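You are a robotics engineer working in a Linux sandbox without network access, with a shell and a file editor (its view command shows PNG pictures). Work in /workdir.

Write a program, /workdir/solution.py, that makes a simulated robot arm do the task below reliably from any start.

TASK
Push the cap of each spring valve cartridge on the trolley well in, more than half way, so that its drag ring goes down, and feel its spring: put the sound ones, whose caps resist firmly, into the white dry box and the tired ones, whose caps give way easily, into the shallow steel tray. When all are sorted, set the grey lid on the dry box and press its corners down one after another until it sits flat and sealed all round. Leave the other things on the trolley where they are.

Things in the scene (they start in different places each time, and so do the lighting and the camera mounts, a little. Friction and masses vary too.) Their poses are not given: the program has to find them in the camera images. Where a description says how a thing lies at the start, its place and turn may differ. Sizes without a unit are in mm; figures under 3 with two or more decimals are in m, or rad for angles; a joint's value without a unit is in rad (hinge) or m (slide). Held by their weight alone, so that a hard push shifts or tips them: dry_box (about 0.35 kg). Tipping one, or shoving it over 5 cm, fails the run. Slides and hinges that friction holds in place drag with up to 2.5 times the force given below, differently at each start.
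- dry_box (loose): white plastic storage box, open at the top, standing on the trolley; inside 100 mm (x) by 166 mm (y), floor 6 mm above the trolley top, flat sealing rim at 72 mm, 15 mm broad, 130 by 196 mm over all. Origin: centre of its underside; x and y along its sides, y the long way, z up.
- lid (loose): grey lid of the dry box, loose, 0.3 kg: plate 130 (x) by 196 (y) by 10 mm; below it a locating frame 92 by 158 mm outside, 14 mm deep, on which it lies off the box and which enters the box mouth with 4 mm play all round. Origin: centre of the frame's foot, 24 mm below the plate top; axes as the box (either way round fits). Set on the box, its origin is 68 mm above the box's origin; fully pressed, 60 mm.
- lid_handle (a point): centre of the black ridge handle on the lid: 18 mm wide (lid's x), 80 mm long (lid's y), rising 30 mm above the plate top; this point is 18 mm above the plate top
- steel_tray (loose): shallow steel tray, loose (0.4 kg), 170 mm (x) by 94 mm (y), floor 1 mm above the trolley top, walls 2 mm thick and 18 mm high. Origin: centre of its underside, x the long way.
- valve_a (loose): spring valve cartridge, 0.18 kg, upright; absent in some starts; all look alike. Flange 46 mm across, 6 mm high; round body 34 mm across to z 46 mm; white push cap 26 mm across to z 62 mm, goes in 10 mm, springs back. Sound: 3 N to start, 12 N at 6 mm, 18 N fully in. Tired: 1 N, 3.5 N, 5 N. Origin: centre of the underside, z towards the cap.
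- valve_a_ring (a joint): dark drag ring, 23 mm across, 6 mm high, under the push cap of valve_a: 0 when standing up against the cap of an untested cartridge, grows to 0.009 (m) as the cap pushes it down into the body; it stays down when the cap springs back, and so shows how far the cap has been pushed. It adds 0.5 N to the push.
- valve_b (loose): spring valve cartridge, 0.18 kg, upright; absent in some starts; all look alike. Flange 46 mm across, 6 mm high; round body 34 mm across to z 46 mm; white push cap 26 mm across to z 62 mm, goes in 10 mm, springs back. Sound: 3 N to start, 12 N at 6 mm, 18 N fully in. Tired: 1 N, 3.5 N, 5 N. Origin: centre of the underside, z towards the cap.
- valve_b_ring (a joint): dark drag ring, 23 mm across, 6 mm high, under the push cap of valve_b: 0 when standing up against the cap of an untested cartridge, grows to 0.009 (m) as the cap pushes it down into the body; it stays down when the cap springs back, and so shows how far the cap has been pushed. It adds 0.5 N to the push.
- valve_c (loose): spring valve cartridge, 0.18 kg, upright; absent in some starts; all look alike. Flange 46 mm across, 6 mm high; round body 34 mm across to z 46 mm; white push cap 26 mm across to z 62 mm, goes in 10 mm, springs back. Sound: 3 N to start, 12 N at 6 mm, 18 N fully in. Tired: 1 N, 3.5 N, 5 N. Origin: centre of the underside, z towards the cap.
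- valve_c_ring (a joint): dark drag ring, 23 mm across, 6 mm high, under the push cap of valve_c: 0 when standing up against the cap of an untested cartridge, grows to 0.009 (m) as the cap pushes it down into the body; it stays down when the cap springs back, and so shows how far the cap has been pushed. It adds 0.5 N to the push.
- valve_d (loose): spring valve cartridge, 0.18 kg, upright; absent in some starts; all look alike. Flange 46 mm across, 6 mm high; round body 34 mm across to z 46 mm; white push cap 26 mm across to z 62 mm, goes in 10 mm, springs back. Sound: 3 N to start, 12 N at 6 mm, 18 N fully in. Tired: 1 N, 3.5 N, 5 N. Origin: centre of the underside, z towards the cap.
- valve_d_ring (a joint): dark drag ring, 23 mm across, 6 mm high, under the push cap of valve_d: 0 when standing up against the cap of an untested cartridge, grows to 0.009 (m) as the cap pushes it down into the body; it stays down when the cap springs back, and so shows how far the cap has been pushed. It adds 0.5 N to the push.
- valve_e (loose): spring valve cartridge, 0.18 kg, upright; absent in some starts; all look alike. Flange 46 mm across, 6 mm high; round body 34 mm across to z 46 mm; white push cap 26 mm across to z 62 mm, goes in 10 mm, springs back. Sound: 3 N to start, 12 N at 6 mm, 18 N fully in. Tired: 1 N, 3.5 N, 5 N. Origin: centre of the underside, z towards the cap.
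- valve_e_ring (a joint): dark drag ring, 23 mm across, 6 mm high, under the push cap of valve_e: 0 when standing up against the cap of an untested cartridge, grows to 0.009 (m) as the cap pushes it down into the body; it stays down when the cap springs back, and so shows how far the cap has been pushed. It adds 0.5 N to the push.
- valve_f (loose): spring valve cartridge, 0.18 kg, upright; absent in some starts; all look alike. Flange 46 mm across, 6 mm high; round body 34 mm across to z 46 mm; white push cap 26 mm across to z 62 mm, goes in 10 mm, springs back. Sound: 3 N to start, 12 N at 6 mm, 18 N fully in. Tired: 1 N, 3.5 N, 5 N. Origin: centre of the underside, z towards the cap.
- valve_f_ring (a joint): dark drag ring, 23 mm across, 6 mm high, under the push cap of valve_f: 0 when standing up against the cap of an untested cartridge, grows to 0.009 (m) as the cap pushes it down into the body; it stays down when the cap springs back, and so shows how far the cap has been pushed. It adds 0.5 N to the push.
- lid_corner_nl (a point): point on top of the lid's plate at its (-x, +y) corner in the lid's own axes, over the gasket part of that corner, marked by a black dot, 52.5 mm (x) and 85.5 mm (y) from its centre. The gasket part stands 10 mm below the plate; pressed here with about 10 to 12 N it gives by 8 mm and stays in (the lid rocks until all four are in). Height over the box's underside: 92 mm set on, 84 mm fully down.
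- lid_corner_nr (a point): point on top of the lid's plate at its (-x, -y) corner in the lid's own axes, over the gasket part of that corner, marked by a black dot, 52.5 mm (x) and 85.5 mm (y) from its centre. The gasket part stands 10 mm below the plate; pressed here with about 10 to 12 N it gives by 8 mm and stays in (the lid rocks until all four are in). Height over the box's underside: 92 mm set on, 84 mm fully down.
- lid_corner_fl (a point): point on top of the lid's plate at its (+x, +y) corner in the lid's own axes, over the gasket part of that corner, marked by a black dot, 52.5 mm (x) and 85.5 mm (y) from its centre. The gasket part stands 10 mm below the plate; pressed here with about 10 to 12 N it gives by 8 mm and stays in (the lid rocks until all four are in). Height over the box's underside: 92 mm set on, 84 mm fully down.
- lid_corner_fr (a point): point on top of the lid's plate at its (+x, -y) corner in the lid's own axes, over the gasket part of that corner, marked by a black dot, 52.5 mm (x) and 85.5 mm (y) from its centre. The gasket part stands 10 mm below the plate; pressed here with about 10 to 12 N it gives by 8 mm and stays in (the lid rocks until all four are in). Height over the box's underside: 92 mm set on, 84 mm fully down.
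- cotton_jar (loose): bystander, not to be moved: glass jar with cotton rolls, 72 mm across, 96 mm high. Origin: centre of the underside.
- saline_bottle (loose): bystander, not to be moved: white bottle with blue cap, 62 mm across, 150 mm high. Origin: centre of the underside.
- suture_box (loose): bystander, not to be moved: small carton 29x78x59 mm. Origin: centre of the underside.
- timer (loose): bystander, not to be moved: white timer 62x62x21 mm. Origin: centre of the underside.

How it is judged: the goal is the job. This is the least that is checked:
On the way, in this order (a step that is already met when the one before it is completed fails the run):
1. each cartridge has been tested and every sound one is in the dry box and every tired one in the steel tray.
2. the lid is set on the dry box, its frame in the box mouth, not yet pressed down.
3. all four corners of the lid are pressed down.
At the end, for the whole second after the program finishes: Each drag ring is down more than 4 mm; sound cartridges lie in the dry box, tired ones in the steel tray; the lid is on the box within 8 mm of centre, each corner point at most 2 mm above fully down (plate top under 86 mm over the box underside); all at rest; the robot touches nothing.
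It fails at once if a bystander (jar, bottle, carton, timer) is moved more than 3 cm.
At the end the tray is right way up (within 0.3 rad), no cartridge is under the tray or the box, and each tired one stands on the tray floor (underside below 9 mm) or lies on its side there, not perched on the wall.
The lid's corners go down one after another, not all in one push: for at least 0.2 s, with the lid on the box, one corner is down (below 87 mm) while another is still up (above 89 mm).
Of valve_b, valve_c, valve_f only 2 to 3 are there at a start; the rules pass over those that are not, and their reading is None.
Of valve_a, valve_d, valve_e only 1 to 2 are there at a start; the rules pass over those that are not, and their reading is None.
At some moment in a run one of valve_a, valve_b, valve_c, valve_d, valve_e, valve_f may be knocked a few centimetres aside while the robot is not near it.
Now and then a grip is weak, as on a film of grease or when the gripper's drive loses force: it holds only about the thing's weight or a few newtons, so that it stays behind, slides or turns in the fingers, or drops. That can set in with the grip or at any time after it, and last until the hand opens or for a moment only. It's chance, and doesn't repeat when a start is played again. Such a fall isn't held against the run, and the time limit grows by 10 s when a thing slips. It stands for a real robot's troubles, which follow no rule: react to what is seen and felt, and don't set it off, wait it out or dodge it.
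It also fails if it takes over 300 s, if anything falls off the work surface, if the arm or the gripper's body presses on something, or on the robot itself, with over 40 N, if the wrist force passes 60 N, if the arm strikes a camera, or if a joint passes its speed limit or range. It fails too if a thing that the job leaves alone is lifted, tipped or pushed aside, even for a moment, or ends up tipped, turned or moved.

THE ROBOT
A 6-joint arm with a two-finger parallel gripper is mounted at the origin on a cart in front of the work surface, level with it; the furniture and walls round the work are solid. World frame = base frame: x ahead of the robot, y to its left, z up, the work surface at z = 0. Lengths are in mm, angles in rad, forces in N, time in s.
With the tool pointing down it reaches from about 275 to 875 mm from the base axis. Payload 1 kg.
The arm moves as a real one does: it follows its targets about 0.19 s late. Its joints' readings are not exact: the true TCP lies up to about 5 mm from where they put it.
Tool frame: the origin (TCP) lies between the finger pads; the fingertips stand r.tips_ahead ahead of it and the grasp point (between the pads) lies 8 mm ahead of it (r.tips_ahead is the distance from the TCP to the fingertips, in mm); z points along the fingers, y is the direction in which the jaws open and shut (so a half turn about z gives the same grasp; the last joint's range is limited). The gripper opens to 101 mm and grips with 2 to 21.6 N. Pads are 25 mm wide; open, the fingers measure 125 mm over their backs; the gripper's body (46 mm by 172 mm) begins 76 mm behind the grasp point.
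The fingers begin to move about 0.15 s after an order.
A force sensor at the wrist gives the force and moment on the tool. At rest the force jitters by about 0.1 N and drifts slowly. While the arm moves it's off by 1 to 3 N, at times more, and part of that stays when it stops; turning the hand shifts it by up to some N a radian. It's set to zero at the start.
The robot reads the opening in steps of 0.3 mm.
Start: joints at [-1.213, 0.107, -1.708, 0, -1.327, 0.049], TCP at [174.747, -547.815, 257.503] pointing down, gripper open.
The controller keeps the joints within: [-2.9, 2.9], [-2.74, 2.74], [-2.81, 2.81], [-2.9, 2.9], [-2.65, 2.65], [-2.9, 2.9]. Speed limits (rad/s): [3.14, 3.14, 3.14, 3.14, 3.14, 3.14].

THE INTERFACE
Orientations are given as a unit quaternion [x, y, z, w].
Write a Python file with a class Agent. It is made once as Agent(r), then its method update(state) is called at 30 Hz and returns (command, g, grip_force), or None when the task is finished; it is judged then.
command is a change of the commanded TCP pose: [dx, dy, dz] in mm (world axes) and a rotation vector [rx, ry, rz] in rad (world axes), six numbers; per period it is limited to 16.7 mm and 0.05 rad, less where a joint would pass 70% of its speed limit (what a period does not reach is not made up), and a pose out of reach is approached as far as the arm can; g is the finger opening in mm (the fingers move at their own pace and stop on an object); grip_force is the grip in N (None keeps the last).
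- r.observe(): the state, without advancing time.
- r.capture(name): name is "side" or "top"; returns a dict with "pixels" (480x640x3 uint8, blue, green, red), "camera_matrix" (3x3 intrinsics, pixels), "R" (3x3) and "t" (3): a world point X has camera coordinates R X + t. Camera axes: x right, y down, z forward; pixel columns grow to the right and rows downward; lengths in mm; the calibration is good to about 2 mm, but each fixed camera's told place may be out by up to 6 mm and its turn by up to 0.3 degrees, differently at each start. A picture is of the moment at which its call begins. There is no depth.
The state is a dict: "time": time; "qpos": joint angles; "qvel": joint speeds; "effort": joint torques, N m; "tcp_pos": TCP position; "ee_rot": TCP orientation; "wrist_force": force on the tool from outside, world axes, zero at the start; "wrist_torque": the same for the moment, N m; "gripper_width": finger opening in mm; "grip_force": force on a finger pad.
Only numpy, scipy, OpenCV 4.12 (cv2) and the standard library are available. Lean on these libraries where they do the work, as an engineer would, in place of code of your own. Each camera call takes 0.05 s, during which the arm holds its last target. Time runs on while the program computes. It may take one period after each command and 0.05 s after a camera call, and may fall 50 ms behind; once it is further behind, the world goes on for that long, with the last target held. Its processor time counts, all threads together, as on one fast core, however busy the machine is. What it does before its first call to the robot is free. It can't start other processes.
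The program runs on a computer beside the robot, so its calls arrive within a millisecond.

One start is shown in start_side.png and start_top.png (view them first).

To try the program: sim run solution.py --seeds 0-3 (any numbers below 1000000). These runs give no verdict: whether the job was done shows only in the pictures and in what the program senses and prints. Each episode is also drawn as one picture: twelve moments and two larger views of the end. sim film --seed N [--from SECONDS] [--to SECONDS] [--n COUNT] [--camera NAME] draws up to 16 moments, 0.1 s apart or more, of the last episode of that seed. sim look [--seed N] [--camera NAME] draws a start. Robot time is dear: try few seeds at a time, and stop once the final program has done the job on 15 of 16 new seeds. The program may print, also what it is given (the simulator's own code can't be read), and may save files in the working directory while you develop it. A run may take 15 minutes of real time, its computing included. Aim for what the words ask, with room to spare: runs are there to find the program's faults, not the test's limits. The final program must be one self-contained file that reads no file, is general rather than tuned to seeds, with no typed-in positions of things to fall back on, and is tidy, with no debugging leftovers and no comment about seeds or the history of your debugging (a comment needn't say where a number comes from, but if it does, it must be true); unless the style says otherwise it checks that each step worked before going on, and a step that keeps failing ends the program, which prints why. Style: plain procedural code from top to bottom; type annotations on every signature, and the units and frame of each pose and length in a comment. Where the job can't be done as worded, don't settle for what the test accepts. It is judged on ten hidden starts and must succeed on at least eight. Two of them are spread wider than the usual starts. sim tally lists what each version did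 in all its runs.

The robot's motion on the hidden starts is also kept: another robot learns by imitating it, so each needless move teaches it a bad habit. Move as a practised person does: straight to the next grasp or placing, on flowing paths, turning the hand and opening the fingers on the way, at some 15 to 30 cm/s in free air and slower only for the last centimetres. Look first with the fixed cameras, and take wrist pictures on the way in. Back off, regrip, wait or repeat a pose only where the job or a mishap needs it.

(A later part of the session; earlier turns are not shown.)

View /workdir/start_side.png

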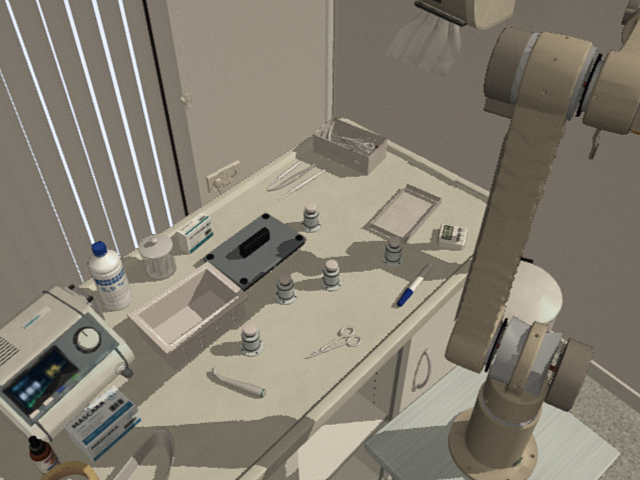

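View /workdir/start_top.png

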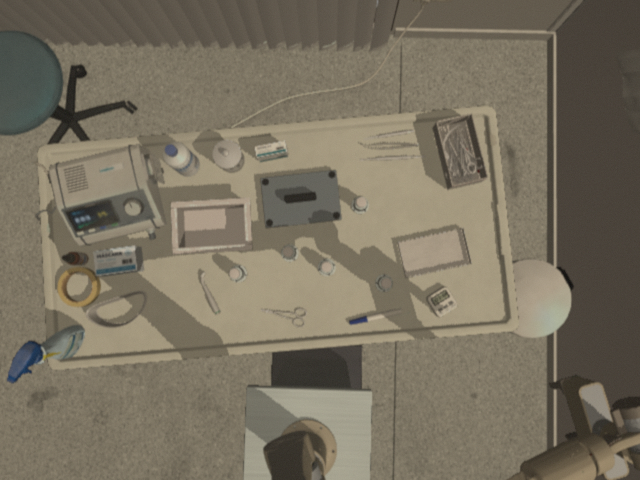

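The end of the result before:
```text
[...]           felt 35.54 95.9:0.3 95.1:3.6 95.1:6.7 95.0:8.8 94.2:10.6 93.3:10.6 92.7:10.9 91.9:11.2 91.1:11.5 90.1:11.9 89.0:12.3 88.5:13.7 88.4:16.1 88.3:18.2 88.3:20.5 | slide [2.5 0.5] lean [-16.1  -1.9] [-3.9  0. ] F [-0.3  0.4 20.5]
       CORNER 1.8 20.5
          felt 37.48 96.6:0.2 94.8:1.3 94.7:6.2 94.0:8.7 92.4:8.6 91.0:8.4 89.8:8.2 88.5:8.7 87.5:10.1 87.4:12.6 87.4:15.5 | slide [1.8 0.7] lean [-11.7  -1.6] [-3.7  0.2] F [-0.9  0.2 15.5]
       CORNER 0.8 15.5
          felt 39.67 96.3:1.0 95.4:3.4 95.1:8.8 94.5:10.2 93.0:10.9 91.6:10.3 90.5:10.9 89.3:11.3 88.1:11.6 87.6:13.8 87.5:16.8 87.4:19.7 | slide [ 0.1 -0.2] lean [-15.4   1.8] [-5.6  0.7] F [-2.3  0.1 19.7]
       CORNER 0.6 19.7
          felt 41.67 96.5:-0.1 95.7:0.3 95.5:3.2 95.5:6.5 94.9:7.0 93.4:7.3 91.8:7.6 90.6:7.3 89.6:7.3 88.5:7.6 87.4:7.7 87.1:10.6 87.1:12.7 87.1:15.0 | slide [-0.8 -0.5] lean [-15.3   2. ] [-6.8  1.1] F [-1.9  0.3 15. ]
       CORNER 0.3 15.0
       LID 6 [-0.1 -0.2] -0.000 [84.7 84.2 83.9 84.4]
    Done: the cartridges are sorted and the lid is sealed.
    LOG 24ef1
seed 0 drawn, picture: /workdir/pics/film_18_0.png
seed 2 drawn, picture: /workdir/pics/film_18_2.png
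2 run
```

```bash
cd /workdir; cat > lg.py <<'E'
import pickle,sys,numpy as np
from scipy.spatial.transform import Rotation as Ro
np.set_printoptions(precision=1,suppress=True,linewidth=200)
log,pics,j=pickle.load(open('data/r_%s.pkl'%sys.argv[1],'rb'))
for st,t,y,o in log[::int(sys.argv[4]) if len(sys.argv)>4 else 1]:
  z=Ro.from_quat(st['ee_rot']).apply([0,0,1])
  if t is not None and float(sys.argv[2])<st['time']<float(sys.argv[3]): print('%.3f'%st['time'],st['tcp_pos']+19*z,t,z[:2]*100,st['wrist_force'],'%.0f %.1f %.1f'%(o,st['gripper_width'],st['grip_force']))
E
python3 lg.py 24ef1 15.4 16.5; python3 lg.py 9eded 21 22 2
```

```text
15.408 [434.7  57.9  55.5] [430.1  57.6  46.9] [0.8 0. ] [ 0.6 -1.1  5.7] 0 0.5 2.7
15.442 [434.7  57.9  55.5] [429.3  57.4  46. ] [0.8 0. ] [-0.2 -1.2  6.2] 0 0.5 2.2
15.475 [434.8  57.9  55.4] [428.3  57.2  45.1] [ 0.8 -0. ] [-1.3 -1.4  9.5] 0 0.5 4.0
15.508 [434.8  57.9  55.3] [427.2  57.1  44.1] [ 0.7 -0. ] [-2.1 -1.  13.2] 0 0.5 6.3
15.542 [434.8  57.9  55.3] [430.2  57.4  49.7] [ 0.7 -0. ] [-3.1 -1.1 16. ] 0 0.5 7.9
15.575 [434.8  57.9  55.3] [433.2  57.6  55.3] [ 0.7 -0.1] [-3.8 -1.  18.1] 0 0.5 8.9
15.608 [434.8  57.9  55.2] [433.2  57.7  56.3] [ 0.8 -0.1] [-4.2 -1.  19.9] 52 0.5 9.8
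15.642 [434.8  57.9  55.2] [433.2  57.7  58.3] [ 0.8 -0. ] [-4.1 -1.1 19.7] 52 0.5 9.7
15.675 [434.8  57.9  55.3] [433.2  57.7  61.3] [ 0.8 -0. ] [-3.2 -0.9 17.3] 52 0.5 8.6
15.708 [434.8  57.9  55.3] [433.2  57.7  64. ] [ 0.7 -0. ] [-2.1 -1.3 13.1] 52 0.5 6.5
15.742 [434.7  57.9  55.3] [433.2  57.7  65.6] [ 0.7 -0. ] [-0.9 -1.2  8.7] 52 0.5 4.3
15.775 [434.6  57.9  55.4] [433.2  57.7  66.3] [0.7 0. ] [ 1.  -0.9  4.3] 52 1.0 2.2
15.808 [433.4  58.1  55.9] [433.2  57.7  66.3] [0.3 0. ] [ 0.1 -0.   3.7] 52 3.6 2.1
15.842 [431.6  58.3  57.2] [433.2  57.7  66.3] [-0.2  0.1] [-1.3  0.2  3.7] 52 7.1 1.8
15.875 [429.9  58.4  58.7] [433.2  57.7  66.3] [-0.7  0.1] [-2.9  0.6  3.7] 52 11.4 1.5
15.908 [429.6  58.3  59.9] [433.2  57.7  66.3] [-0.7  0. ] [-2.2  0.7  3.1] 52 16.0 1.4
15.942 [430.   58.   60.9] [433.2  57.7  66.3] [-0.6  0. ] [-1.4  0.1  3. ] 52 20.6 1.4
15.975 [430.6  58.   62. ] [433.2  57.7  65.3] [-0.5  0. ] [-1.1 -0.5  2.6] 52 25.1 1.3
16.008 [431.2  58.1  63. ] [433.2  57.7  63.3] [-0.3  0. ] [-1.4 -0.7  2.7] 52 30.0 1.1
16.042 [431.8  58.   63.9] [433.2  57.7  60.3] [-0.2 -0. ] [-1.3 -0.7  2.7] 52 34.8 1.0
16.075 [432.3  57.9  64.4] [433.2  57.7  56.3] [-0.1 -0. ] [-1.2 -0.4  2.4] 52 39.6 1.0
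16.108 [432.7  57.9  64.5] [433.2  57.7  51.3] [-0. -0.] [-1.3 -0.5  2.4] 52 44.2 1.0
16.142 [433.1  57.9  64.4] [433.2  57.7  45.3] [0.1 0. ] [-1.4 -0.5  2.6] 52 48.3 1.0
16.175 [433.7  57.9  63.8] [433.2  57.7  40. ] [0.2 0. ] [-1.4 -0.8  3. ] 52 50.0 1.2
16.208 [434.8  58.   62.5] [433.2  57.7  35.7] [0.4 0. ] [-0.8 -0.9  3.5] 52 51.1 1.5
16.242 [436.5  58.1  60.6] [433.2  57.7  32.4] [0.8 0. ] [-0.  -1.4  4.7] 52 51.6 1.9
16.275 [438.1  58.1  58. ] [433.2  57.7  30.1] [1.1 0. ] [-0.  -1.5  5.8] 52 51.8 2.4
16.308 [441.9  57.7  56.5] [433.2  57.7  28.8] [ 2.  -0.1] [ 1.8 -2.2 10.3] 52 51.8 3.8
16.342 [446.6  58.   55. ] [433.2  57.7  35.3] [ 3.1 -0. ] [ 3.2 -3.1 14.6] 52 52.1 6.3
16.375 [451.3  58.2  53.1] [433.2  57.7  41.9] [4.2 0. ] [ 5.7 -2.9 14.5] 52 52.1 7.1
16.408 [454.7  58.1  51.4] [433.2  57.7  48.5] [5. 0.] [ 7.  -3.6 15.8] 52 52.1 8.1
16.442 [456.8  58.   50.2] [433.2  57.7  55. ] [5.4 0. ] [ 7.8 -3.2 15. ] 52 52.1 8.1
16.475 [457.3  58.1  49.9] [433.2  57.7  56. ] [5.5 0.1] [ 8.4 -3.4 14. ] 52 52.1 7.8
21.017 [578.9  15.9  86.2] [640.    6.6  88.2] [-0.4 -0. ] [ 3.1 -1.2 -2.3] 0 33.5 21.6
21.083 [597.3  13.3  85.8] [658.4   4.1  86.8] [-0.5 -0. ] [ 4.1 -2.2 -2.2] 0 33.5 21.6
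21.150 [615.6  10.7  85.2] [676.7   1.5  83.8] [-0.5 -0. ] [ 4.  -1.  -1.7] 0 33.5 21.6
21.217 [634.2   8.2  84.2] [693.1  -0.8  78.5] [-0.5 -0. ] [ 4.8 -2.2 -1.4] 0 33.5 21.6
21.283 [652.8   5.6  82.4] [704.   -2.3  70.9] [-0.5 -0. ] [ 3.5 -0.  -1.7] 0 33.5 21.6
21.350 [671.1   3.   79.1] [708.6  -3.   61.5] [-0.4 -0. ] [ 4.2 -1.6 -1.2] 0 33.5 21.6
21.417 [686.6   0.6  73.8] [708.8  -3.   48.7] [-0.2 -0. ] [ 4.8 -0.6 -1. ] 0 33.5 21.6
21.483 [697.   -1.1  66.2] [708.8  -3.   39. ] [-0.2 -0. ] [ 4.3 -1.8 -1.6] 0 33.5 21.6
21.550 [702.5  -2.   56.3] [708.8  -3.   33.2] [-0.4 -0. ] [ 3.3 -0.8 -1.6] 0 33.5 21.6
21.617 [704.1  -2.2  45. ] [708.8  -3.   30.9] [-0.7 -0. ] [ 4.1 -0.9 -2.7] 0 33.5 21.6
21.683 [703.3  -2.4  35.3] [708.8  -3.   28.9] [-1.2 -0. ] [ 3.3 -0.7 -3.5] 0 33.5 21.6
21.750 [703.5  -2.6  30.3] [708.8  -3.   30.3] [-1.4 -0. ] [ 1.  -0.3  3.1] 0 33.5 21.6
21.817 [707.7  -2.6  30.8] [708.8  -3.   30.3] [-0.2 -0. ] [ 4.9 -1.1 -2. ] 44 33.5 21.6
21.933 [707.9  -2.7  30.2] [708.8  -3.   30.3] [-0.2  0. ] [ 2.8 -1.3 -1.6] 44 33.5 21.6
```

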